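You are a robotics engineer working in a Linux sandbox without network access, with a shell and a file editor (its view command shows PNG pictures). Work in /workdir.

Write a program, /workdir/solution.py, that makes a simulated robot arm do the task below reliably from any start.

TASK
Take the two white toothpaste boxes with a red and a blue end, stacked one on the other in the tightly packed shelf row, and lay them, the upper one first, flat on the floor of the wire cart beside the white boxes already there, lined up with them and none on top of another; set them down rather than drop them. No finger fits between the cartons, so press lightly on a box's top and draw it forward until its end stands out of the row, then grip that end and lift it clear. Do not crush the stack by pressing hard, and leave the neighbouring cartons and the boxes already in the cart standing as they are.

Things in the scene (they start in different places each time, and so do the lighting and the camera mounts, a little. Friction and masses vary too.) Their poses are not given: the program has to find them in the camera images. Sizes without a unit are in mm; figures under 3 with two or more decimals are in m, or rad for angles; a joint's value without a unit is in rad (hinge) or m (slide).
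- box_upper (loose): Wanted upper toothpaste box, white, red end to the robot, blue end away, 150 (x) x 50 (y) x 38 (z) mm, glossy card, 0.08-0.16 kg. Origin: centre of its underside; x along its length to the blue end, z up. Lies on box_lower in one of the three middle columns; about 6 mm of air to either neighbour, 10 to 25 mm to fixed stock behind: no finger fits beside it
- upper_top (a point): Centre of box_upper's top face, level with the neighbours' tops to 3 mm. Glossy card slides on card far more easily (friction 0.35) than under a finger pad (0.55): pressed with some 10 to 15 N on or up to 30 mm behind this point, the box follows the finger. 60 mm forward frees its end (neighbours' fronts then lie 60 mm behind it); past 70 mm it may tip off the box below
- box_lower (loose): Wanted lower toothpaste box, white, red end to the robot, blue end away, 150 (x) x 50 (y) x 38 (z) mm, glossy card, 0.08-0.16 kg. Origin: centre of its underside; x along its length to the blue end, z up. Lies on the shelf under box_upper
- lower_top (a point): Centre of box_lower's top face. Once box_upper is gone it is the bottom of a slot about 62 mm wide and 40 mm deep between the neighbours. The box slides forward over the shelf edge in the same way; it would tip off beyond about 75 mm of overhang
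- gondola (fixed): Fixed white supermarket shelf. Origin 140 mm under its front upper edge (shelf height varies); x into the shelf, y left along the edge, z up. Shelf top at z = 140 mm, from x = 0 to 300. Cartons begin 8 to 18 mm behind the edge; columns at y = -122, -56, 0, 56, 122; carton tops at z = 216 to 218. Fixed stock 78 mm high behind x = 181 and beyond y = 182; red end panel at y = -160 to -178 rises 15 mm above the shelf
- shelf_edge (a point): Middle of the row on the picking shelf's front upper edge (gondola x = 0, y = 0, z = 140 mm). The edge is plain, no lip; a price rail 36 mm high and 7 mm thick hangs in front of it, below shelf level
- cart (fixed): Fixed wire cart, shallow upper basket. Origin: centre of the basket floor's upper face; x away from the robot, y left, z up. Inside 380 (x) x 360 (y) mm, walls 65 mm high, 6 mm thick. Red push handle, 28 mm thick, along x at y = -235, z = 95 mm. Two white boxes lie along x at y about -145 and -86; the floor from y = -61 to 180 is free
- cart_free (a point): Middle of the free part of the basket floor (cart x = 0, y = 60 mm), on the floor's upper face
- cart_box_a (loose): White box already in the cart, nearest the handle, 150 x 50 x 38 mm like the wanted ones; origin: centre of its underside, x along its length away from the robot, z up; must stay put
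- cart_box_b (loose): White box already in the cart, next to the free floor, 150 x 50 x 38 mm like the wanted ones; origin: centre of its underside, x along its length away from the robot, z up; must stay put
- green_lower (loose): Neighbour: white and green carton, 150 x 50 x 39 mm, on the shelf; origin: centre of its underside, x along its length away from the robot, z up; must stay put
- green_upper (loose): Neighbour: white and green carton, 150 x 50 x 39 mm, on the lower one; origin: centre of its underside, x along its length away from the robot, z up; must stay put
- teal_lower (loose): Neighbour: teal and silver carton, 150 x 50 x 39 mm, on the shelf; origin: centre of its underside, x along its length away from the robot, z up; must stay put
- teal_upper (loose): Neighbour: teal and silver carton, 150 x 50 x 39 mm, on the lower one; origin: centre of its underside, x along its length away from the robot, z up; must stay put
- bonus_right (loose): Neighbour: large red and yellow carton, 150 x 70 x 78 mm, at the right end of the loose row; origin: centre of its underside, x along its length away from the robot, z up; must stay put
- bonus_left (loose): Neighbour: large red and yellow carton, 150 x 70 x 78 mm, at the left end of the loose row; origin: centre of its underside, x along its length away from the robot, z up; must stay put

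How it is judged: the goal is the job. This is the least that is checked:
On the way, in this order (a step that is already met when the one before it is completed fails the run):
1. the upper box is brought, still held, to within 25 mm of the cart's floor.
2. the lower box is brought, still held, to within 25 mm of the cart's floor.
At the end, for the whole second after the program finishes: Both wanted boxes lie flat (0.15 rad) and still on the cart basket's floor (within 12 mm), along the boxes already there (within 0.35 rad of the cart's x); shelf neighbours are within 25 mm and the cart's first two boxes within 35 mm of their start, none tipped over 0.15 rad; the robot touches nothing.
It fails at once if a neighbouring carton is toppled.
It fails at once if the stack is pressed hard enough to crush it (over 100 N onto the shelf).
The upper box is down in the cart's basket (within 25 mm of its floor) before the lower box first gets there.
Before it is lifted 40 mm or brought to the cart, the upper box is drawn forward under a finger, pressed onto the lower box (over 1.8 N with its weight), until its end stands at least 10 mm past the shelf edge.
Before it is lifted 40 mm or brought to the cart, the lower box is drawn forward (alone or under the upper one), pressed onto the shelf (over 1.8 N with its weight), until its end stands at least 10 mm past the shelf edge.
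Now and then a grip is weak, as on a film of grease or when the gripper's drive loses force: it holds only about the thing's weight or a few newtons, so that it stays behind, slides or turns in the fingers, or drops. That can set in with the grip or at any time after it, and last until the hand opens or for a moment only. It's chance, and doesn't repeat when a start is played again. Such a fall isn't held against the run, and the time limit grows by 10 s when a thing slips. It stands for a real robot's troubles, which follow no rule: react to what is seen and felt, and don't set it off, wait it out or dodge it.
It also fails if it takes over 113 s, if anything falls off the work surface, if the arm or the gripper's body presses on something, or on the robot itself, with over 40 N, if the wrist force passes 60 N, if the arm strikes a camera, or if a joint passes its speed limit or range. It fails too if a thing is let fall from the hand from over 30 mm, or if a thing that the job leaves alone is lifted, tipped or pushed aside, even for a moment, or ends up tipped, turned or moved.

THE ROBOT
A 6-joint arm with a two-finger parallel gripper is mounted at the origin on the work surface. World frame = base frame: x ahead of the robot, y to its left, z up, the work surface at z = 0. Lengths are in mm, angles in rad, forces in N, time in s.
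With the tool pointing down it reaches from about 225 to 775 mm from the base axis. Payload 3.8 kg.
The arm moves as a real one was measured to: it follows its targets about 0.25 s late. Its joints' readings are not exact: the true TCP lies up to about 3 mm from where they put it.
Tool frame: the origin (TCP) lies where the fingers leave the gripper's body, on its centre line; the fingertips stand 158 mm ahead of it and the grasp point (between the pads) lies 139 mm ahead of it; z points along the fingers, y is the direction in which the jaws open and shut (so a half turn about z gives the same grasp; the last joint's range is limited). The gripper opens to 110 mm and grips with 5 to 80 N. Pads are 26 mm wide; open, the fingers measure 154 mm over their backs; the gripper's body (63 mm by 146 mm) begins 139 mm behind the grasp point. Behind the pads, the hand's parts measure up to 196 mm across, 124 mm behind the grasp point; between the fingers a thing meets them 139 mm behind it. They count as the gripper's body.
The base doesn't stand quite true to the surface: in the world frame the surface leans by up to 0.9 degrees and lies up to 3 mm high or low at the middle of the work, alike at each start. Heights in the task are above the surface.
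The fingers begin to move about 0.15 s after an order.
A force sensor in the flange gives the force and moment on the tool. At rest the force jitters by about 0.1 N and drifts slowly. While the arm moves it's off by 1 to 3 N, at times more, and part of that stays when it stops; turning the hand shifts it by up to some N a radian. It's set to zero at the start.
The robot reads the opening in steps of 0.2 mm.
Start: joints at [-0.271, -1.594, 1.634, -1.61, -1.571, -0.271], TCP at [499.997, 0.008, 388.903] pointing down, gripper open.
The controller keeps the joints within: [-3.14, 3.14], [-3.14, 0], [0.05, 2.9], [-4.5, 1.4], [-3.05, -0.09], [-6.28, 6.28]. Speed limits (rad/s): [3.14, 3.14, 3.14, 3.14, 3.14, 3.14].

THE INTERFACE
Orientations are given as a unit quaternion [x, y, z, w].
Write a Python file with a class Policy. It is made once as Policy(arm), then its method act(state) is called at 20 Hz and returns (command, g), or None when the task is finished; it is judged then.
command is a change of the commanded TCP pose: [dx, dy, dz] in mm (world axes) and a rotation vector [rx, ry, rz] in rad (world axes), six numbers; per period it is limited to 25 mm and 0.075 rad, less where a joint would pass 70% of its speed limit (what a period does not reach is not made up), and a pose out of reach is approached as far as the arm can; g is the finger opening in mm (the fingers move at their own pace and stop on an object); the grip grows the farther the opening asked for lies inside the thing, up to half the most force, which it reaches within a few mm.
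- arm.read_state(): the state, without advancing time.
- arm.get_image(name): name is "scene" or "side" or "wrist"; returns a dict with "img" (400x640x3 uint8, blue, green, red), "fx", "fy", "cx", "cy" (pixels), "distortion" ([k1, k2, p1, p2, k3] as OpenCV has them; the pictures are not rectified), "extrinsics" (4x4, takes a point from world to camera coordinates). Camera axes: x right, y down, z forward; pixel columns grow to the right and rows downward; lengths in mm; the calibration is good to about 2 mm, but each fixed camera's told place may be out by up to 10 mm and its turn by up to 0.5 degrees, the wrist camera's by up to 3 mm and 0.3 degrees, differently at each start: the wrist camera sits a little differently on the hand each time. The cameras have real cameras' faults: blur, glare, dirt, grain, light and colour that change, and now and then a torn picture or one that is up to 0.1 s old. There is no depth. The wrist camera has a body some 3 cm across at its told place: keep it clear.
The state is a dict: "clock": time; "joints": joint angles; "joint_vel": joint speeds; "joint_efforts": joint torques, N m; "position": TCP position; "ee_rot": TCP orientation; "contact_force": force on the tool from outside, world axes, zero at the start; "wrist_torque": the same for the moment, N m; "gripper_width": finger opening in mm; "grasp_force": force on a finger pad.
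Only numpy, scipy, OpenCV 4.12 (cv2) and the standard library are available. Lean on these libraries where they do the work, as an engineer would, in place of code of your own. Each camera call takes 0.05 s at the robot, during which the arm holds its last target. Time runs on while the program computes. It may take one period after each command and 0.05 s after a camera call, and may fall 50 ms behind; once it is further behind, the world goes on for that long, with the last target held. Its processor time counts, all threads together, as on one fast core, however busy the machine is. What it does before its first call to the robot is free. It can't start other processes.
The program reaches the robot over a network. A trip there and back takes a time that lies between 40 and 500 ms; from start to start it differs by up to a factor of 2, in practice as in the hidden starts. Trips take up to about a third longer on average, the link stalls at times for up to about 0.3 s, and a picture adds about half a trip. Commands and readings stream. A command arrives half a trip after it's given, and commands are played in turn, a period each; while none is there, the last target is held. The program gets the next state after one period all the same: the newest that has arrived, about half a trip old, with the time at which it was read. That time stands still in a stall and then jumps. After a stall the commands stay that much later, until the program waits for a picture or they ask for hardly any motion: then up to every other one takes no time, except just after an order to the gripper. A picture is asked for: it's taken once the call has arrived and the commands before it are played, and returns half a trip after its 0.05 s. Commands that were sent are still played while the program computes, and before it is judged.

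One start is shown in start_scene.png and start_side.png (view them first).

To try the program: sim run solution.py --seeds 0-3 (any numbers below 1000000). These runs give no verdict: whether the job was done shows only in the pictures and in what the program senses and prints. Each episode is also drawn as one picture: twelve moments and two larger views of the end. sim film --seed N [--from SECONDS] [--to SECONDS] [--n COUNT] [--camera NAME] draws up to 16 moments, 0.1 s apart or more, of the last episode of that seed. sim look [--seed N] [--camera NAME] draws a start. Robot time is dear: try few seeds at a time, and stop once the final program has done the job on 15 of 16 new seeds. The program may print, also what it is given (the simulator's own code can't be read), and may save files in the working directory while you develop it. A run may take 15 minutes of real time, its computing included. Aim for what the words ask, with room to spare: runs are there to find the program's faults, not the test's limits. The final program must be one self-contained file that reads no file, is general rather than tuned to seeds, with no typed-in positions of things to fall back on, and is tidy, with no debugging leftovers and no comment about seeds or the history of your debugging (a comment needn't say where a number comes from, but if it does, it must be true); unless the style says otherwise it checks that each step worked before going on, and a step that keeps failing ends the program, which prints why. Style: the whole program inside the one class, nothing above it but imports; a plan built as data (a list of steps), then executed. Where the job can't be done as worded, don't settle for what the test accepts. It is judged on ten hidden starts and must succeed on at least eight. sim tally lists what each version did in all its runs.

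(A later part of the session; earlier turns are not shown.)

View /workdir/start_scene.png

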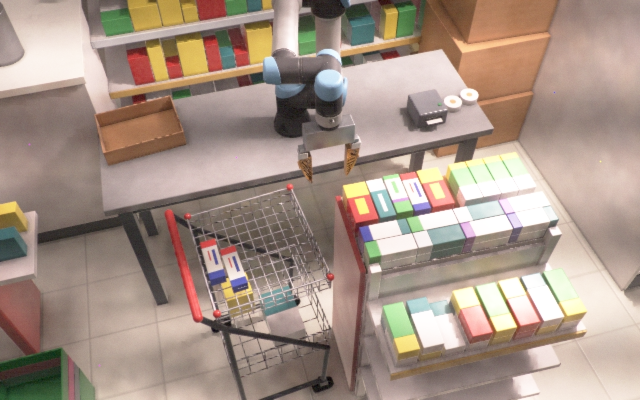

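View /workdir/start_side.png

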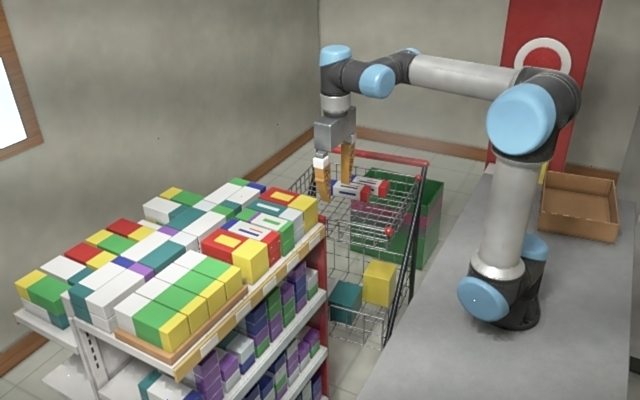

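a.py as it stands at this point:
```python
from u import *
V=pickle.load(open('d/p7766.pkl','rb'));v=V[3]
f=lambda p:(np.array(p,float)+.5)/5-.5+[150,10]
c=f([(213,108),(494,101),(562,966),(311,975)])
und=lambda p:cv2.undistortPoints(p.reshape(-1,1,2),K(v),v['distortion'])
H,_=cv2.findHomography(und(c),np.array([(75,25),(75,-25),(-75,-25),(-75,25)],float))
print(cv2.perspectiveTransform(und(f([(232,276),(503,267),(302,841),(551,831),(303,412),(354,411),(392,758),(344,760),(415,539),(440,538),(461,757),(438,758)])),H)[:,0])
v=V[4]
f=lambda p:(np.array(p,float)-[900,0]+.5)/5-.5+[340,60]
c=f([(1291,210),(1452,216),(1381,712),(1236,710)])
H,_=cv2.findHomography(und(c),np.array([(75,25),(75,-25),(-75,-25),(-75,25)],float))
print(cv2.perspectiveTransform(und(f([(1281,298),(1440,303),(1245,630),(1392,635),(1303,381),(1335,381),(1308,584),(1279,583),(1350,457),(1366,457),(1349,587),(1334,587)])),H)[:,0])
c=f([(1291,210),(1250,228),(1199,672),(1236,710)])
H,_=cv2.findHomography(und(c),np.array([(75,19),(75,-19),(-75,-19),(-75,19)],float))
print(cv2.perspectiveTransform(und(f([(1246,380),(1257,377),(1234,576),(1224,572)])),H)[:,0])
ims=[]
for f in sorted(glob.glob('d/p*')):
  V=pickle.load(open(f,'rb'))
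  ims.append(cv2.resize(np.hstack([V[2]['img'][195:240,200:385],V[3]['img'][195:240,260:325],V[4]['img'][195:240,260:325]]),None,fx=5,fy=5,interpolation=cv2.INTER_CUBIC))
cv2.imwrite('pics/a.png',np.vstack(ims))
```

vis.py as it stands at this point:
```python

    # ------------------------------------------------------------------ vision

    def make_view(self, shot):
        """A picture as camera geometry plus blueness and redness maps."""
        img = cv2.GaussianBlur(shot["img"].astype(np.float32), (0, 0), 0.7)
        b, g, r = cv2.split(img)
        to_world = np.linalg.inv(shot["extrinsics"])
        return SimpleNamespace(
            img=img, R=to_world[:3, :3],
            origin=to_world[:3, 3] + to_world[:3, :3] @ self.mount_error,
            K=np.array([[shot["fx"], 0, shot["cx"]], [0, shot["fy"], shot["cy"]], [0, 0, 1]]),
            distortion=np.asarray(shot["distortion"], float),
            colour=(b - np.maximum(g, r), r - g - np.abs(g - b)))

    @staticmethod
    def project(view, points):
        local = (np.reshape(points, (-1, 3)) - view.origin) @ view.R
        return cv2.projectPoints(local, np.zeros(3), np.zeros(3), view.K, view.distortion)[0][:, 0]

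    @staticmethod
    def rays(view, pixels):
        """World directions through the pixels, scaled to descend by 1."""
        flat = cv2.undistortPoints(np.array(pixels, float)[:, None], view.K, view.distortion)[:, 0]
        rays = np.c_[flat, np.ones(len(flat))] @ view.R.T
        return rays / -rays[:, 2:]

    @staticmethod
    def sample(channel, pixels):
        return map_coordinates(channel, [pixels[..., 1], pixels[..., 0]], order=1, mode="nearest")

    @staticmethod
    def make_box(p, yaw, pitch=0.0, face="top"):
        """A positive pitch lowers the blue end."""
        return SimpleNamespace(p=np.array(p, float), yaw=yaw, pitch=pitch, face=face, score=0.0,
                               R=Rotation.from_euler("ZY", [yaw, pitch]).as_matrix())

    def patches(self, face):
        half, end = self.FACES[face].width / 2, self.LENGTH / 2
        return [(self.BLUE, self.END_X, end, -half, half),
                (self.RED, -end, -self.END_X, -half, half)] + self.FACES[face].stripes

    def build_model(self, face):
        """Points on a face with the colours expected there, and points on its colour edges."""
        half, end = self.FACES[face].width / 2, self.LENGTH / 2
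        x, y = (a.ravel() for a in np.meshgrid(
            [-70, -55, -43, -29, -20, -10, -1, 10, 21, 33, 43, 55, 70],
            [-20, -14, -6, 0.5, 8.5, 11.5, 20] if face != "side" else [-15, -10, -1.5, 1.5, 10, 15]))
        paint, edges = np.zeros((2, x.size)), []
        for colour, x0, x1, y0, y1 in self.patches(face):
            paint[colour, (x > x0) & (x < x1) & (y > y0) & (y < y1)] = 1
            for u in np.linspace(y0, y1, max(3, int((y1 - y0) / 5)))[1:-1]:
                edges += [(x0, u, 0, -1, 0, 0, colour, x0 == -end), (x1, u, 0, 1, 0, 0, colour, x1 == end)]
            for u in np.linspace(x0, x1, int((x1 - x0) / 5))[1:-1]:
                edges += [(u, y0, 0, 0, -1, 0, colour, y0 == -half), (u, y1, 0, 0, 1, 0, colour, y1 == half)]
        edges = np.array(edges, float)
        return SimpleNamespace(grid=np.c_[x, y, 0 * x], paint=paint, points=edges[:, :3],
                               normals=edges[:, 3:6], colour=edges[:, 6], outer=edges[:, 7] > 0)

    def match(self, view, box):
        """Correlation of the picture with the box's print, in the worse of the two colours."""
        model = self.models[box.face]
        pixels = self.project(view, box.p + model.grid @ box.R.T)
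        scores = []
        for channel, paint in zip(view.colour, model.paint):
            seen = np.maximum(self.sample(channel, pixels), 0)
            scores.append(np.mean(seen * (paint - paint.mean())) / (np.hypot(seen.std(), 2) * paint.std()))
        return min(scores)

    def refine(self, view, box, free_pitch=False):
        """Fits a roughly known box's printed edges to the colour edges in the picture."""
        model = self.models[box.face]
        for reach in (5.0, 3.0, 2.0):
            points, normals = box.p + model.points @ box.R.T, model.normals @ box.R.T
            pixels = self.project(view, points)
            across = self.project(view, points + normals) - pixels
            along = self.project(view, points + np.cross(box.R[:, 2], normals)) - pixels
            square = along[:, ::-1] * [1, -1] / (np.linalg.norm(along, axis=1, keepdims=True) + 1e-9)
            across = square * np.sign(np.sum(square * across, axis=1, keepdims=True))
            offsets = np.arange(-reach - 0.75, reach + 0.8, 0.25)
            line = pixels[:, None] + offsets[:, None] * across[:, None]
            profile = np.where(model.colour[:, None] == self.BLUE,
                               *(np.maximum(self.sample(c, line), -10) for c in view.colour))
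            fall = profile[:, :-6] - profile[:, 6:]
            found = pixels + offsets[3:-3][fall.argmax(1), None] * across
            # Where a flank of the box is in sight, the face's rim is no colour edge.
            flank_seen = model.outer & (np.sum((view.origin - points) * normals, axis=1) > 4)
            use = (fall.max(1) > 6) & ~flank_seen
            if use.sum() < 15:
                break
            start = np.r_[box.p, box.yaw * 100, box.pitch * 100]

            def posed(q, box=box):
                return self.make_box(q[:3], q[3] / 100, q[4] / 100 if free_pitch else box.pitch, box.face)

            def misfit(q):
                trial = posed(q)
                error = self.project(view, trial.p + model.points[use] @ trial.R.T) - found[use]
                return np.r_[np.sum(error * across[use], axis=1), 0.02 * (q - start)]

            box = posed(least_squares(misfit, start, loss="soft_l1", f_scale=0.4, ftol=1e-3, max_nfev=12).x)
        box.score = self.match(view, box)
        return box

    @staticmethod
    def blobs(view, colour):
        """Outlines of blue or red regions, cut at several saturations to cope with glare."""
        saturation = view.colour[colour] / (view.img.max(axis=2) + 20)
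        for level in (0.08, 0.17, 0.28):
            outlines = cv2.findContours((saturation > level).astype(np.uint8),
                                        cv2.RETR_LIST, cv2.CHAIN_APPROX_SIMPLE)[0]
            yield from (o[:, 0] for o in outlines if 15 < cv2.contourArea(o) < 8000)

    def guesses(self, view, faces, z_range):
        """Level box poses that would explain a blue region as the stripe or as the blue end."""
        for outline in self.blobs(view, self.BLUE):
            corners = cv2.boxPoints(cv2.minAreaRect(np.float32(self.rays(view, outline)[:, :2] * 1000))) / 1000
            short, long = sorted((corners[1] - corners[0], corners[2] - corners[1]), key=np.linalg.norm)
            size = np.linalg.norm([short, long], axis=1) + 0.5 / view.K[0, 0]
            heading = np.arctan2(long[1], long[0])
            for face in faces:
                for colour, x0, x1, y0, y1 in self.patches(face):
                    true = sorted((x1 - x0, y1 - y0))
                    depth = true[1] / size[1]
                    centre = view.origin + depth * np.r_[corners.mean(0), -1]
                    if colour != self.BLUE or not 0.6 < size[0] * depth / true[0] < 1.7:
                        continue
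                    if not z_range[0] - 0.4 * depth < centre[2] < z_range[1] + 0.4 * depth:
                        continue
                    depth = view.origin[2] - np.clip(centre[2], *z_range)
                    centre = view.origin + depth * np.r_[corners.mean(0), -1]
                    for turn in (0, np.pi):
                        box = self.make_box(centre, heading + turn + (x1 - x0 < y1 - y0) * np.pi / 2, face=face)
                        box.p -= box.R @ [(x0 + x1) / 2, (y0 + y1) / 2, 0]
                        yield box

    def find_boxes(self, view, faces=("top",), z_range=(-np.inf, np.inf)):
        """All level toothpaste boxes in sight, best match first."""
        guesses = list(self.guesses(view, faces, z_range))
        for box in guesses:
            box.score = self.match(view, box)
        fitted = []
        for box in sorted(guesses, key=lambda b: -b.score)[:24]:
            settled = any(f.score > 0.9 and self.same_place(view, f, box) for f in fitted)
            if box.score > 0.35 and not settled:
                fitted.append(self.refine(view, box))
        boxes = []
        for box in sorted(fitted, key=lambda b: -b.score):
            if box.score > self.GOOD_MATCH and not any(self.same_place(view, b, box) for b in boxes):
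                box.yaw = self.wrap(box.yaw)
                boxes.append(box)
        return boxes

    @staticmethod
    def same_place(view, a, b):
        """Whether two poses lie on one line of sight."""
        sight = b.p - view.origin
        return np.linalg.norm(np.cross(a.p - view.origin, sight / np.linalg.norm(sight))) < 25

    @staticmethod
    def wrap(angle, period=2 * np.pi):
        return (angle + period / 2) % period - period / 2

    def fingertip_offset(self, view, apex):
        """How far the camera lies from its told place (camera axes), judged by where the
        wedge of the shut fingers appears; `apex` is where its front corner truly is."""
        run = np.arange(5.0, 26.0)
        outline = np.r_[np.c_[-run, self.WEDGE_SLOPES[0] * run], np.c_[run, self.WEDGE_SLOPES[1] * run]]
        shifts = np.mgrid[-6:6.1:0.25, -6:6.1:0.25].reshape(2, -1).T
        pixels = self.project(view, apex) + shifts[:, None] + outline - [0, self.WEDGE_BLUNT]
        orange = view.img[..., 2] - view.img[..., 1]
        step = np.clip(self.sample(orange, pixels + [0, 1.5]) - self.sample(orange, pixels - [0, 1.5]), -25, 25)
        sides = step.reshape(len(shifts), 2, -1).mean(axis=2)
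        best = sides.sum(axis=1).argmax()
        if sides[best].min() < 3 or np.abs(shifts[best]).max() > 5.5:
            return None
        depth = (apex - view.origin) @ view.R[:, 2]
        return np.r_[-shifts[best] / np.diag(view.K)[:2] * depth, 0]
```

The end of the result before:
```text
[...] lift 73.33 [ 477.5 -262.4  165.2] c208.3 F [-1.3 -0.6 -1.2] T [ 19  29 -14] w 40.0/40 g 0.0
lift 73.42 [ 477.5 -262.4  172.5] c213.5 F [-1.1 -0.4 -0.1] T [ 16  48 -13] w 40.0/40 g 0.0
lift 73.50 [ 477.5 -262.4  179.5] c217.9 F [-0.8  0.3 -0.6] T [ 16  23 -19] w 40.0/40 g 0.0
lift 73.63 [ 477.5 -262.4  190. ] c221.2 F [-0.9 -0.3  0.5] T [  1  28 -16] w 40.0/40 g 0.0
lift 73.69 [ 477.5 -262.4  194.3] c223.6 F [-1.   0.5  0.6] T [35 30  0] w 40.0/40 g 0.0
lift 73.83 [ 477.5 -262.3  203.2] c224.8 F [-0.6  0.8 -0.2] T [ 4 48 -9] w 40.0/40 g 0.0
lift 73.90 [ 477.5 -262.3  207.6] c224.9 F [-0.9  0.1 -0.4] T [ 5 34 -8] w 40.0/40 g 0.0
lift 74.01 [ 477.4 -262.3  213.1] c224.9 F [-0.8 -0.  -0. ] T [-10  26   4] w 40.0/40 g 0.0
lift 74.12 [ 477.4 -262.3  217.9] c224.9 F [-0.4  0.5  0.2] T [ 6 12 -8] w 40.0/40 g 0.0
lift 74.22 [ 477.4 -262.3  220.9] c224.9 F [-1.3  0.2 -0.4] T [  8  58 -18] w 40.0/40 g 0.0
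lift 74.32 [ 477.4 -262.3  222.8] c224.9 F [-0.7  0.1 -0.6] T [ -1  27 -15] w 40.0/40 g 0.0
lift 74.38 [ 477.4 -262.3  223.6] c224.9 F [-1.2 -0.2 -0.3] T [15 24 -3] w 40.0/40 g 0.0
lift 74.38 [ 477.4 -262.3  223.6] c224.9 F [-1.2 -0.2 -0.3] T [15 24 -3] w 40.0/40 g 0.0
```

```bash
cd /workdir; cat > mot.py <<'E'
    PINCH = 15.0            # fingertips to the middle of the pads' contact with a box
    WEDGE_SLOPES = (0.43, 0.62)  # outline of the shut fingers in the wrist picture
    WEDGE_BLUNT = 1.0       # pixels by which the wedge's point is cut off
    GOOD_MATCH = 0.75
    UP = np.array([0.0, 0.0, 1.0])

    NAMES = ("upper", "lower")
    DRAW = (61.0, 66.0)     # how far each box is drawn out of the row
    DRAW_SLACK = 7.0
    PRESS_AT = 20.0         # behind the top's centre
    PRESS_FORCE = 12.0
    STIFFNESS = 6.0         # N per mm commanded into a box
    ROW_CLEARANCE = 14.0    # pads to the row's front, whose cartons are staggered
    GRIP_DEPTH = 31.0       # fingertips below the gripped box's top
    FIRM_GRIP = 25.0
    SWING = 115.0           # room under the fingertips for a box that has swung down
    SPACING = 80.0          # between box centres in the cart, leaving room for a finger

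    # -------------------------------------------------------------------- plan

    def __init__(self, arm):
        cv2.setNumThreads(1)
        self.arm = arm
        self.models = {face: self.build_model(face) for face in self.FACES}
        self.mount_error = np.zeros(3)
        self.mount_samples = []
        self.state = None
        self.tip = None         # commanded fingertip position
        self.hand = Rotation.identity()  # commanded turn from pointing straight down
        self.opening = 0.0
        self.row = None         # the upper box's pose before it is touched
        self.in_cart = []       # boxes in their final place, from the handle leftwards
        self.box = None         # the box being worked on, as last seen
        self.held = None        # its pose relative to the fingertips while gripped
        self.lost_at = None     # where the fingers were when it left them
        self.slackened = False  # whether the grip has been weak since the last look
        self.plan = self.build_plan()
        self.commands = self.execute()

    def build_plan(self):
        def step(action, level, resume, tries, skip=lambda level: False):
            return SimpleNamespace(action=action, level=level, resume=resume, tries=tries, skip=skip)

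        plan = [step(self.survey, 0, self.survey, 4),
                step(self.measure_row, 0, self.measure_row, 3)]
        for level in (0, 1):
            plan += [step(self.locate, level, self.locate, 3, skip=self.is_located),
                     step(self.draw_out, level, self.locate, 4, skip=self.is_free),
                     step(self.grip, level, self.locate, 4, skip=self.is_placed),
                     step(self.lift, level, self.locate, 4, skip=self.is_placed),
                     step(self.carry, level, self.locate, 3, skip=self.is_placed),
                     step(self.set_down, level, self.locate, 3, skip=self.is_placed),
                     step(self.confirm, level, self.locate, 3)]
        return plan

    def execute(self):
        self.tip = self.sensed_tip()
        index = 0
        while index < len(self.plan):
            step = self.plan[index]
            index += 1
            if step.skip(step.level):
                continue
            try:
                yield from step.action(step.level)
            except self.StepFailed as reason:
                step.tries -= 1
                print(f"{self.state['clock']:.1f} s: {step.action.__name__} ({self.NAMES[step.level]} box) "
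                      f"failed: {reason}; {'trying again' if step.tries else 'giving up'}")
                if not step.tries:
                    return
                self.box = None
                index = [(s.action, s.level) for s in self.plan].index((step.resume, step.level))
        print("Both boxes lie in the cart.")

    def act(self, state):
        self.state = state
        if self.held is not None:
            self.slackened |= state["grasp_force"] < self.FIRM_GRIP
            if state["gripper_width"] < self.FACES[self.held.face].width - 7:
                self.held, self.lost_at = None, self.sensed_tip()
        return next(self.commands, None)

    # -------------------------------------------------------------- conditions

    def row_offset(self, box):
        return (box.p - self.row.p) @ self.row.R

    def in_row(self, box, level):
        x, y, z = self.row_offset(box)
        return -90 < x < 30 and abs(y) < 15 and abs(z + level * self.FACES["top"].height) < 15

    def over_cart(self, point):
        return np.linalg.norm((point - self.place().p)[:2]) < np.linalg.norm((point - self.row.p)[:2])

    def place(self):
        """The pose meant for the next box: beside the last one in the cart."""
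        place = self.make_box(self.in_cart[-1].p, np.mean([box.yaw for box in self.in_cart[:2]]))
        place.p += self.SPACING * place.R[:, 1]
        return place

    def is_located(self, level):
        return self.box is not None

    def is_free(self, level):
        drawn = -self.row_offset(self.box)[0]
        return not self.in_row(self.box, level) or drawn > self.DRAW[0] - self.DRAW_SLACK

    def is_placed(self, level):
        place = self.place()
        off = np.abs((self.box.p - place.p) @ place.R)
        return (self.held is None and self.box.face != "side" and np.all(off < [25, 18, 8])
                and abs(self.wrap(self.box.yaw - place.yaw)) < 0.12 and abs(self.box.pitch) < 0.1)

    # ------------------------------------------------------------------- steps

    def survey(self, level):
        """From high above, find the wanted stack and the two boxes in the cart."""
        rise = 30 if self.in_cart or self.row else 120
        yield from self.move(self.tip + rise * np.array([0.2, 0, 1]))
        view = yield from self.look(calibrate=True)
        boxes = sorted(self.find_boxes(view), key=lambda b: b.p[2])
        if boxes:
            self.row = boxes.pop()
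            self.in_cart = sorted((b for b in boxes if b.p[2] < self.row.p[2] - 60), key=lambda b: b.p[1])
        if len(self.in_cart) != 2 or not 45 < ((self.in_cart[1].p - self.in_cart[0].p) @ self.place().R)[1] < 75:
            raise self.StepFailed("the stack and the cart's two boxes were not all seen")

    def measure_row(self, level):
        """Fix the row's frame from a close look at the upper box."""
        yield from self.go_over_row()
        view = yield from self.look(calibrate=True)
        boxes = [b for b in self.find_boxes(view) if np.linalg.norm(b.p - self.row.p) < 30]
        if not boxes or boxes[0].score < 0.85:
            raise self.StepFailed("the upper box was not seen clearly")
        self.row = self.box = boxes[0]

    def locate(self, level):
        """Find the box wherever it now lies, looking first where it was last held."""
        searches = [self.search_shelf, self.search_cart]
        if self.lost_at is not None and self.over_cart(self.lost_at):
            searches.reverse()
        for search in searches:
            self.box = yield from search(level)
            if self.box is not None:
                return
        raise self.StepFailed("the box is seen neither on the shelf nor in the cart")

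    def draw_out(self, level):
        """Press on the box's top with the shut fingers and draw it forward."""
        press = self.box.p + self.PRESS_AT * self.box.R[:, 0]
        pull = self.DRAW[level] + self.row_offset(self.box)[0]
        above = self.row.p[2] + 20
        yield from self.move([*press[:2], above], self.row.yaw)
        yield from self.move(press + 5 * self.UP, speed=120)
        unloaded = yield from self.rest_force()
        top = yield from self.feel_down(press[2] - 9, unloaded + 2.5, lead=3.0)
        if top is not None:
            yield from self.drag(top, unloaded, -pull * self.row.R[:, 0])
        yield from self.move([*self.tip[:2], above], speed=150)
        if top is None:
            raise self.StepFailed("the box's top was not felt")
        yield from self.move([*self.row_grip_point()[:2], above])
        self.opening = self.FACES["top"].width + 26
        self.box = yield from self.sight(lambda b: self.in_row(b, level))
        if self.box is None or not self.is_free(level):
            raise self.StepFailed("the box did not follow the finger far enough")
        self.box.p[2] = top

    def grip(self, level):
        """Grip the end that stands out of the row, or a stray box where there is room."""
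        box, face = self.box, self.FACES[self.box.face]
        if self.in_row(box, level):
            along = (self.row_grip_point() - box.p) @ self.row.R[:, 0]
            point = box.p + along * box.R[:, 0]
            self.opening = face.width + 26
            yield from self.move([*point[:2], self.row.p[2] + 15], box.yaw)
            yield from self.until(lambda: self.state["gripper_width"] > self.opening - 3)
            yield from self.move(point - self.GRIP_DEPTH * self.UP, speed=120)
        else:
            point = self.roomiest_point(box)
            self.opening = face.width + 16
            yield from self.move([*point[:2], self.tip[2]], box.yaw)
            yield from self.move(point + 8 * self.UP)
            unloaded = yield from self.rest_force()
            stop = yield from self.feel_down(point[2] - self.GRIP_DEPTH, unloaded + 4, lead=5.0)
            if stop is not None:
                yield from self.move([*self.tip[:2], stop + 3])
        yield from self.settle(1.5)
        self.opening = face.width - 10
        yield from self.until(lambda: self.state["gripper_width"] < face.width + 1)
        yield from self.wait(0.25)
        self.lost_at = self.tip
        if self.state["grasp_force"] < self.FIRM_GRIP or abs(self.state["gripper_width"] - face.width) > 5:
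            reason = f"poor grip ({self.state['grasp_force']:.0f} N at {self.state['gripper_width']:.0f} mm)"
            yield from self.release()
            raise self.StepFailed(reason)
        self.note_held(box)

    def lift(self, level):
        """Raise the box a little and see that it comes along; if not, put it back."""
        gripped, height = self.held, self.tip[2]
        unloaded = self.state["contact_force"][2]
        yield from self.move(self.tip + 14 * self.UP)
        seen = yield from self.inspect_grip()
        if (seen and self.state["grasp_force"] > self.FIRM_GRIP and abs(self.held.p[2] - gripped.p[2]) < 8
                and abs(self.held.pitch - gripped.pitch) < 0.08):
            return
        yield from self.feel_down(height, unloaded + 8, lead=4.0)
        yield from self.release()
        raise self.StepFailed("the box slipped in the fingers")

    def carry(self, level):
        """Go over the box's place, high enough that it would clear everything if it swung down."""
        place = self.place()
        goal = place.p - place.R @ self.held.p
        goal[2] = place.p[2] + self.SWING
        obstacles = place if self.over_cart(self.tip) else self.row
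        yield from self.move([*self.tip[:2], obstacles.p[2] + self.SWING])
        if self.held is not None:
            yield from self.move(goal, place.yaw, speed=500, sink_after=0.6)
        if self.held is None:
            raise self.StepFailed("the box fell from the fingers")

    def set_down(self, level):
        """Lower the box until the cart's floor is felt, then let go."""
        floor = self.place().p[2] - self.FACES["top"].height
        for _ in range(3):
            seen = yield from self.inspect_grip()
            if self.held is None:
                break
            if not seen:
                self.held = self.slipped(np.copysign(1.45, self.held.p[0]))
            unloaded = self.state["contact_force"][2]
            if abs(self.held.pitch) > 0.08:
                yield from self.fold_down(floor)
                yield from self.feel_down(floor + 5, unloaded + 14, lead=3.5)
                break
            place = self.place()
            goal = place.p - place.R @ self.held.p
            goal[2] = floor + self.FACES[self.held.face].height - self.held.p[2]
            weak = self.state["grasp_force"] < self.FIRM_GRIP
            yield from self.move([*goal[:2], self.tip[2]], place.yaw)
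            yield from self.move(goal + 6 * self.UP, speed=220, stop=lambda: self.slackened and not weak)
            if weak or not self.slackened:
                unloaded = yield from self.rest_force()
                yield from self.feel_down(max(goal[2] - 8, floor), unloaded + 2.5, lead=2.0)
                break
        if self.held is None:
            raise self.StepFailed("the box fell from the fingers")
        yield from self.release()

    def confirm(self, level):
        """See that the box lies flat and in line beside the others."""
        if not self.is_placed(level):
            self.box = yield from self.search_cart(level, height=70)
        if self.box is None or not self.is_placed(level):
            raise self.StepFailed("the box does not lie in its place")
        self.in_cart.append(self.box)
        self.box = self.lost_at = None

    # ---------------------------------------------------------- parts of steps

    def row_grip_point(self):
        return self.row.p - (self.LENGTH / 2 + self.ROW_CLEARANCE + self.PAD_HALF) * self.row.R[:, 0]

    def go_over_row(self):
        """Put the camera straight above the wanted column, fingers shut."""
        goal = self.row.p + self.row.R @ [-90, 24, 65]
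        yield from self.move([*self.tip[:2], max(self.tip[2], goal[2] - 10)], speed=400)
        self.opening = 0.0
        yield from self.move(goal, self.row.yaw, speed=550)

    def search_shelf(self, level):
        yield from self.go_over_row()
        lowest = self.row.p[2] - level * self.FACES["top"].height - 15
        box = yield from self.sight(lambda b: self.in_row(b, level))
        if box is None:
            yield from self.move(self.tip + self.row.R @ [0, -70, 80])
            box = yield from self.sight(lambda b: b.p[2] > lowest, self.FACES, (lowest, self.row.p[2] + 55))
        return box

    def search_cart(self, level, height=160):
        place = self.place()
        goal = place.p + place.R @ [-80, 15, height]
        yield from self.move([*self.tip[:2], max(self.tip[2], goal[2])])
        self.opening = 105.0
        yield from self.move(goal, place.yaw, speed=500, sink_after=0.6)

        def is_new(box):
            return (-12 < box.p[2] - place.p[2] < 70
                    and all(np.linalg.norm(box.p - known.p) > 33 for known in self.in_cart))

        return (yield from self.sight(is_new, self.FACES, place.p[2] + np.array([0, 45])))

    def sight(self, wanted, faces=("top",), z_range=(-np.inf, np.inf)):
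        """The best-matching box that passes `wanted`; a doubtful picture is taken again."""
        found = []
        for _ in range(2):
            view = yield from self.look()
            found += filter(wanted, self.find_boxes(view, faces, z_range))
            if any(box.score > 0.9 for box in found):
                break
        return max(found, key=lambda box: box.score, default=None)

    def roomiest_point(self, box):
        """The point on a stray box's centre line, near its middle, where the fingers have room."""
        def room(along):
            reach = self.FACES[box.face].width / 2 + 15
            fingers = box.p + np.array([[along + x, y, 0] for x in (-self.PAD_HALF, self.PAD_HALF)
                                        for y in (-reach, reach)]) @ box.R.T
            half = [self.LENGTH / 2, self.FACES["top"].width / 2]
            gaps = [(np.abs((fingers - other.p) @ other.R)[:, :2] - half).max(axis=1).min()
                    for other in self.in_cart if other.p[2] > fingers[0, 2] - self.GRIP_DEPTH]
            return min(gaps + [15]) - 0.05 * abs(along)

        return box.p + max(np.arange(-55, 56, 10), key=room) * box.R[:, 0]

    def note_held(self, box):
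        self.held = self.make_box(self.hand.inv().apply(box.p - self.tip), 0.0, box.pitch, box.face)
        self.slackened = False

    def slipped(self, pitch, slide=(0, 0, 0)):
        """The held pose after turning to `pitch` between the pads and sliding along its own axes."""
        pinch = self.PINCH * self.UP
        box = self.make_box(pinch, 0.0, pitch, self.held.face)
        box.p += box.R @ ((self.held.p - pinch) @ self.held.R + slide)
        return box

    def inspect_grip(self):
        """Measure how the box sits in the fingers; returns whether it was seen there."""
        for _ in range(2):
            view = yield from self.look()
            if self.held is None:
                return False
            turned = (self.slipped(np.copysign(pitch, self.held.p[0]), (x, 0, z))
                      for pitch in np.arange(0, 1.55, 0.1) for x in (0, 8, 16, 24) for z in (0, -10, -20))
            for poses, enough in (([self.held], 0.88), (turned, 0.7)):
                guesses = [self.make_box(self.tip + self.hand.apply(b.p), self.hand.as_rotvec()[2], b.pitch, b.face)
                           for b in poses]
                guesses.sort(key=lambda b: -self.match(view, b))
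                box = max((self.refine(view, b, free_pitch=True) for b in guesses[:3]), key=lambda b: b.score)
                if box.score > enough:
                    self.note_held(box)
                    return True
        return False

    def fold_down(self, floor):
        """Stand a box that has turned in the fingers on its low edge and swing it down about
        that edge. The hand leans with it at first, so that it cannot jam upright."""
        place, held = self.place(), self.held
        end = np.copysign(self.LENGTH / 2, held.pitch)
        edge = np.r_[(place.p + end * place.R[:, 0])[:2], floor]
        lever = (self.PINCH * self.UP - held.p) @ held.R - [end, 0, -self.FACES[held.face].height]
        poses = []
        for done in np.r_[0, self.ramp(0.6 + 1.4 * abs(held.pitch))]:
            pinch = edge + self.make_box(edge, place.yaw, held.pitch * (1 - done)).R @ lever + 12 * self.UP
            hand = Rotation.from_euler("ZY", [place.yaw, -1.4 * held.pitch * done * (1 - done)])
            poses.append((pinch - hand.apply(self.PINCH * self.UP), hand))
        yield from self.move([*poses[0][0][:2], max(self.tip[2], poses[0][0][2])], place.yaw)
        yield from self.move(poses[0][0], speed=120)
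        for pose in poses:
            yield self.command(*pose)
        yield from self.settle(2.0)

    def release(self):
        """Open the fingers just clear of the box and draw them up off it."""
        self.held, self.lost_at = None, self.tip
        self.opening = max(self.state["gripper_width"], self.FACES[self.box.face].width) + 10
        yield from self.until(lambda: self.state["gripper_width"] > self.opening - 2)
        yield from self.move(self.tip + (self.GRIP_DEPTH + 15) * self.UP)

    # ------------------------------------------------------------------ motion

    def sensed_tip(self):
        return self.state["position"] + Rotation.from_quat(self.state["ee_rot"]).apply(self.FINGER * self.UP)

    def command(self, tip, hand=None):
        """The command that takes the fingertips and the hand's turn to the given targets."""
        hand = self.hand if hand is None else hand
        shift = tip - self.tip + self.FINGER * (hand.apply(self.UP) - self.hand.apply(self.UP))
        turn = (hand * self.hand.inv()).as_rotvec()
        self.tip, self.hand = np.array(tip), hand
        return np.r_[shift, turn], self.opening

    def ramp(self, duration):
        """Smooth progress from 0 to 1, one value per period."""
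        u = np.linspace(0, 1, int(duration / self.PERIOD) + 2)[1:]
        return u * u * (3 - 2 * u)

    def move(self, goal, yaw=None, speed=300.0, sink_after=0.0, stop=lambda: False):
        """Move the fingertips to `goal`, keeping their height for the first `sink_after` of the way."""
        start, hand = self.tip, self.hand
        way = np.asarray(goal) - start
        turn = 0.0 if yaw is None else yaw - hand.as_rotvec()[2]
        length = np.linalg.norm(way)
        for done in self.ramp(max(1.5 * length / speed, np.sqrt(length / 200), 1.3 * abs(turn))):
            if stop():
                return
            sunk = max(0.0, (done - sink_after) / (1 - sink_after)) ** 2 if sink_after else done
            yield self.command(start + way * [done, done, sunk], Rotation.from_euler("z", done * turn) * hand)

    def wait(self, seconds):
        yield from self.until(lambda: False, seconds)

    def until(self, condition, timeout=2.0):
        """Hold still until the condition is met or the time is up."""
        for _ in range(round(timeout / self.PERIOD)):
            yield self.command(self.tip)
            if condition():
                return

    def settle(self, tolerance=0.5):
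        yield from self.until(lambda: np.linalg.norm(self.sensed_tip() - self.tip) < tolerance)

    def rest_force(self):
        """The vertical force read once the arm has come to rest."""
        yield from self.settle(1.0)
        forces = []
        for _ in range(4):
            yield self.command(self.tip)
            forces.append(self.state["contact_force"][2])
        return np.mean(forces)

    def feel_down(self, lowest, force, lead):
        """Creep down until the vertical force reads `force`; returns the height of the touch,
        or None at `lowest`. The target never leads the sensed position by more than `lead`,
        which bounds the force however late the readings are."""
        for _ in range(round(10 / self.PERIOD)):
            height = self.sensed_tip()[2]
            if self.state["contact_force"][2] > force:
                yield self.command(np.r_[self.tip[:2], height - 0.3])
                return height
            if height < lowest + 1:
                break
            target = max(self.tip[2] - 0.1 * lead, height - lead, lowest)
            yield self.command(np.r_[self.tip[:2], min(target, self.tip[2])])
        return None

    def drag(self, top, unloaded, way):
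        """Press lightly on a surface at height `top` and move by `way`, regulating the force."""
        height = top - self.PRESS_FORCE / self.STIFFNESS
        start = self.tip
        yield self.command(np.r_[start[:2], height])
        yield from self.wait(0.6)
        for done in np.r_[self.ramp(0.5 + np.linalg.norm(way) / 35), np.ones(7)]:
            excess = self.state["contact_force"][2] - unloaded - self.PRESS_FORCE
            height = max(height + np.clip(0.03 * excess / self.STIFFNESS, -0.03, 0.3), top - 5)
            yield self.command(np.r_[(start + done * way)[:2], height])

    def look(self, calibrate=False):
        """A wrist picture taken at rest; with shut fingers it can calibrate the camera's mount."""
        yield from self.settle()
        shot = self.arm.get_image("wrist")
        if calibrate:
            offset = self.fingertip_offset(self.make_view(shot), self.tip + self.hand.apply([self.PAD_HALF, 0, 0]))
            if offset is not None:
                self.mount_samples.append(self.mount_error + offset)
                self.mount_error = np.median(self.mount_samples, axis=0)
        yield self.command(self.tip)
        return self.make_view(shot)
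E
python3 - <<'E'
s=open('vis.py').read()
s=s.replace("""                fitted.append(self.refine(view, box))
""","""                level = self.refine(view, box)
                leaning = self.refine(view, level, free_pitch=True)
                fitted.append(leaning if abs(leaning.pitch) > 0.1 and leaning.score > level.score else level)
""").replace("[:24]","[:16]").replace("All level toothpaste","All toothpaste")
open('vis.py','w').write(s)
E
cat > dbg.py <<'E'

import pickle
np.set_printoptions(precision=1,suppress=True,legacy='1.25')
Base=Policy
class Policy(Base):
    def __init__(s,arm):
        s.log=[];s.shots=[];s.tag='';s.id=None
        class A:
            def get_image(_,n):
                im=arm.get_image(n); s.shots.append((s.tag+' %.1f'%s.state['clock'],im,s.tip,s.hand,s.mount_error,s.held)); return im
        super().__init__(A()); s.real=arm
    def note_held(s,b):
        super().note_held(b); print('   held',s.held.p,'%.3f sc %.2f'%(b.pitch,b.score))
    def inject(s,c): return c
    def act(s,st):
        if s.id is None: s.id=int(abs(s.real.get_image('scene')['extrinsics'][0][3])*100); print('id',s.id)
        c=super().act(st)
        s.log.append((s.tag,dict(st),s.tip.copy(),s.opening))
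        if c is None or (st['clock']>110 and len(s.log)%40==0): pickle.dump((s.log,s.shots),open('d/r%d.pkl'%s.id,'wb'))
        return c if c is None else s.inject(c)
def wrapstep(n):
    def f(s,level):
        s.tag=n; k=len(s.log); s.level=level; s.k0=k
        try: yield from getattr(Base,n)(s,level)
        finally:
            L=s.log[k:] or s.log[-1:]; b=s.box
            print('%.1f'%s.state['clock'],n,level,'Fmax %.0f gmin %.0f'%(max(l[1]['contact_force'][2] for l in L),min([l[1]['grasp_force'] for l in L if l[3]<50]+[99])),
              *(() if b is None or n in('grip','lift','carry','set_down') else (b.face,b.p,s.row_offset(b),'%.3f %.2f sc %.2f'%(b.yaw,b.pitch,b.score))),
              *((s.mount_samples,) if n=='measure_row' else ()),*([(b.p,round(b.yaw,3),round(b.score,2)) for b in s.in_cart[-2:]] if n in('survey','confirm') else ()))
    f.__name__=n; setattr(Policy,n,f)
for n in 'survey measure_row locate draw_out grip lift carry set_down confirm tip_over'.split():
    if hasattr(Base,n): wrapstep(n)
E
cat > mk.sh <<'E'
cat head.py mot.py vis.py > solution.py; cat solution.py dbg.py > dev.py
E
sh mk.sh; sim run dev.py --seeds 1-4
```

```text
seed 1: ran (48.38 s, 0.45 s of it while the program computed)
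  peaks (forces smoothed over 0.04 s; joint_speed as a share of its limit): {'wrist_N': 15.24, 'joint_speed': 0.31}
  printed:
    id 11532
    2.1 survey 0 Fmax 1 gmin 0 (array([ 558.8, -455.9,   45.8]), -0.004, 0.94) (array([ 551.3, -395.4,   46.4]), 0.021, 0.93)
    4.6 measure_row 0 Fmax 2 gmin 0 top [609.  265.1 200.7] [0. 0. 0.] 0.107 0.00 sc 0.96 [array([ 2.5, -1.7,  0. ]), array([ 1.3, -2.3,  0. ])]
    13.3 draw_out 0 Fmax 13 gmin 0 top [548.8 257.3 199.1] [-60.7  -1.3  -1.5] 0.114 0.00 sc 0.99
       held [41.3 -0.  31. ] 0.000 sc 0.99
    15.5 grip 0 Fmax 2 gmin 0
       held [41.4  0.1 32. ] 0.004 sc 0.98
    16.8 lift 0 Fmax 1 gmin 40
    19.5 carry 0 Fmax 0 gmin 40
       held [41.4  0.3 32.2] -0.003 sc 0.96
    25.4 set_down 0 Fmax 12 gmin 40
    27.5 confirm 0 Fmax 1 gmin 99 (array([ 551.3, -395.4,   46.4]), 0.021, 0.93) (array([ 551.2, -315.2,   47.5]), 0.006, 0.98)
    31.7 locate 1 Fmax 1 gmin 0 top [549.6 257.4 162.3] [-59.9  -1.3 -38.4] 0.111 0.00 sc 0.86
       held [42.1  0.  31. ] 0.000 sc 0.86
    34.8 grip 1 Fmax 2 gmin 0
       held [42.   0.1 30.6] 0.010 sc 0.98
    36.1 lift 1 Fmax 2 gmin 40
    38.7 carry 1 Fmax 2 gmin 40
       held [41.9  0.3 30.9] -0.000 sc 0.96
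    44.8 set_down 1 Fmax 16 gmin 40
    46.9 confirm 1 Fmax 1 gmin 99 (array([ 551.2, -315.2,   47.5]), 0.006, 0.98) (array([ 551.3, -235.1,   48.6]), 0.008, 0.98)
    Both boxes lie in the cart.
seed 2: ran (49.2 s, 0.25 s of it while the program computed)
  peaks (forces smoothed over 0.04 s; joint_speed as a share of its limit): {'wrist_N': 14.94, 'joint_speed': 0.31}
  printed:
    id 9239
    2.2 survey 0 Fmax 1 gmin 0 (array([ 569.7, -430.9,   44.4]), -0.081, 0.95) (array([ 548. , -370.3,   45.7]), -0.125, 0.95)
    4.5 measure_row 0 Fmax 1 gmin 0 top [597.2 245.5 226.1] [0. 0. 0.] -0.073 0.00 sc 0.99 [array([ 0.4, -1.9,  0. ]), array([-0.4, -1.9,  0. ])]
    13.3 draw_out 0 Fmax 13 gmin 0 top [536.6 249.2 225.5] [-60.7  -0.7  -0.6] -0.071 0.00 sc 0.95
       held [41.3  0.  31. ] 0.000 sc 0.95
    15.5 grip 0 Fmax 2 gmin 0
       held [41.3 -0.4 30.9] 0.003 sc 0.86
    16.8 lift 0 Fmax 1 gmin 40
    19.4 carry 0 Fmax 1 gmin 40
       held [41.5 -0.3 31.1] 0.012 sc 0.95
    25.7 set_down 0 Fmax 13 gmin 40
    27.9 confirm 0 Fmax 1 gmin 99 (array([ 548. , -370.3,   45.7]), -0.125, 0.95) (array([ 556.6, -291. ,   46.5]), -0.102, 0.98)
    32.1 locate 1 Fmax 1 gmin 0 top [537.2 249.  187.7] [-60.1  -0.9 -38.4] -0.066 0.00 sc 0.85
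       held [41.9  0.  31. ] 0.000 sc 0.85
    35.1 grip 1 Fmax 1 gmin 0
       held [41.7 -0.5 30.4] 0.008 sc 0.92
    36.5 lift 1 Fmax 1 gmin 40
    39.0 carry 1 Fmax 0 gmin 40
       held [41.8 -0.3 31.1] 0.005 sc 0.93
    45.5 set_down 1 Fmax 15 gmin 40
    47.7 confirm 1 Fmax 1 gmin 99 (array([ 556.6, -291. ,   46.5]), -0.102, 0.98) (array([ 565.5, -211.7,   46.6]), -0.103, 0.98)
    Both boxes lie in the cart.
seed 3: ran (59.85 s, 0.5 s of it while the program computed)
  peaks (forces smoothed over 0.04 s; joint_speed as a share of its limit): {'wrist_N': 14.78, 'joint_speed': 0.3}
  printed:
    id 7766
    2.4 survey 0 Fmax 1 gmin 0 (array([ 538.7, -456.8,   44.3]), -0.069, 0.95) (array([ 552.9, -396.8,   47.2]), -0.059, 0.95)
    4.9 measure_row 0 Fmax 0 gmin 0 top [587.4 192.4 227.8] [0. 0. 0.] 0.036 0.00 sc 0.99 [array([ 1.3, -0.2,  0. ]), array([ 0.4, -0.2,  0. ])]
    14.6 draw_out 0 Fmax 14 gmin 0 top [527.  189.1 224.5] [-60.5  -1.1  -3.2] 0.041 0.00 sc 0.98
       held [41.5  0.  31. ] 0.000 sc 0.98
    17.1 grip 0 Fmax 1 gmin 0
       held [41.5 -0.8 33.2] -0.006 sc 0.94
    18.6 lift 0 Fmax 0 gmin 40
    21.1 carry 0 Fmax 1 gmin 40
       held [41.3 -0.5 34.1] -0.032 sc 0.96
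    28.9 set_down 0 Fmax 12 gmin 40
    32.4 confirm 0 Fmax 1 gmin 99 (array([ 552.9, -396.8,   47.2]), -0.059, 0.95) (array([ 558.8, -316.5,   49.4]), -0.064, 0.99)
    39.0 locate 1 Fmax 1 gmin 0 top [525.7 189.8 188.6] [-61.8  -0.5 -39.1] 0.035 0.00 sc 0.81
       held [40.2  0.  31. ] 0.000 sc 0.81
    42.3 grip 1 Fmax 1 gmin 0
       held [40.  -0.5 30.9] -0.004 sc 0.94
    43.7 lift 1 Fmax 1 gmin 40
    46.2 carry 1 Fmax 1 gmin 40
       held [39.8 -0.5 31.3] -0.016 sc 0.96
    54.8 set_down 1 Fmax 13 gmin 40
    58.3 confirm 1 Fmax 1 gmin 99 (array([ 558.8, -316.5,   49.4]), -0.064, 0.99) (array([ 564.6, -236.4,   49.3]), -0.065, 0.98)
    Both boxes lie in the cart.
seed 4: ran (65.49 s, 0.59 s of it while the program computed)
  peaks (forces smoothed over 0.04 s; joint_speed as a share of its limit): {'wrist_N': 13.52, 'joint_speed': 0.31}
  printed:
    id 10112
    2.4 survey 0 Fmax 1 gmin 0 (array([ 533.5, -457.6,   42.2]), -0.081, 0.95) (array([ 540.4, -396.2,   43.9]), -0.071, 0.95)
    5.3 measure_row 0 Fmax 1 gmin 0 top [637.9 265.  231.9] [0. 0. 0.] -0.069 0.00 sc 0.98 [array([-0.2,  1.3,  0. ]), array([-0.2,  1.3,  0. ])]
    14.3 draw_out 0 Fmax 14 gmin 0 top [577.5 268.1 232.5] [-60.5  -1.1   0.6] -0.060 0.00 sc 0.99
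       held [41.5  0.  31. ] 0.000 sc 0.99
    16.6 grip 0 Fmax 1 gmin 0
       held [41.5  0.  30.3] -0.009 sc 0.98
    18.2 lift 0 Fmax 1 gmin 40
    20.9 carry 0 Fmax 1 gmin 40
       held [41.6  0.1 30.4] 0.002 sc 0.99
    27.4 set_down 0 Fmax 13 gmin 40
    29.8 confirm 0 Fmax 1 gmin 99 (array([ 540.4, -396.2,   43.9]), -0.071, 0.95) (array([ 546.9, -316.2,   45.7]), -0.079, 0.99)
    37.9 locate 1 Fmax 2 gmin 0 top [577.3 268.9 193.8] [-60.7  -0.3 -38.1] -0.059 0.00 sc 0.80
       held [41.3  0.  31. ] 0.000 sc 0.80
    42.6 grip 1 Fmax 1 gmin 0
       held [41.1 -1.3 30.8] -0.008 sc 0.97
    45.5 lift 1 Fmax 1 gmin 40
    48.1 carry 1 Fmax 3 gmin 40
       held [41.2  0.  33. ] -0.008 sc 0.99
    60.4 set_down 1 Fmax 6 gmin 40
    63.9 confirm 1 Fmax 2 gmin 99 (array([ 546.9, -316.2,   45.7]), -0.079, 0.99) (array([ 553.3, -235.7,   46.8]), -0.061, 0.98)
    Both boxes lie in the cart.
seed 1 drawn, picture: /workdir/pics/film_12_1.png
seed 2 drawn, picture: /workdir/pics/film_12_2.png
seed 3 drawn, picture: /workdir/pics/film_12_3.png
seed 4 drawn, picture: /workdir/pics/film_12_4.png
4 run
```

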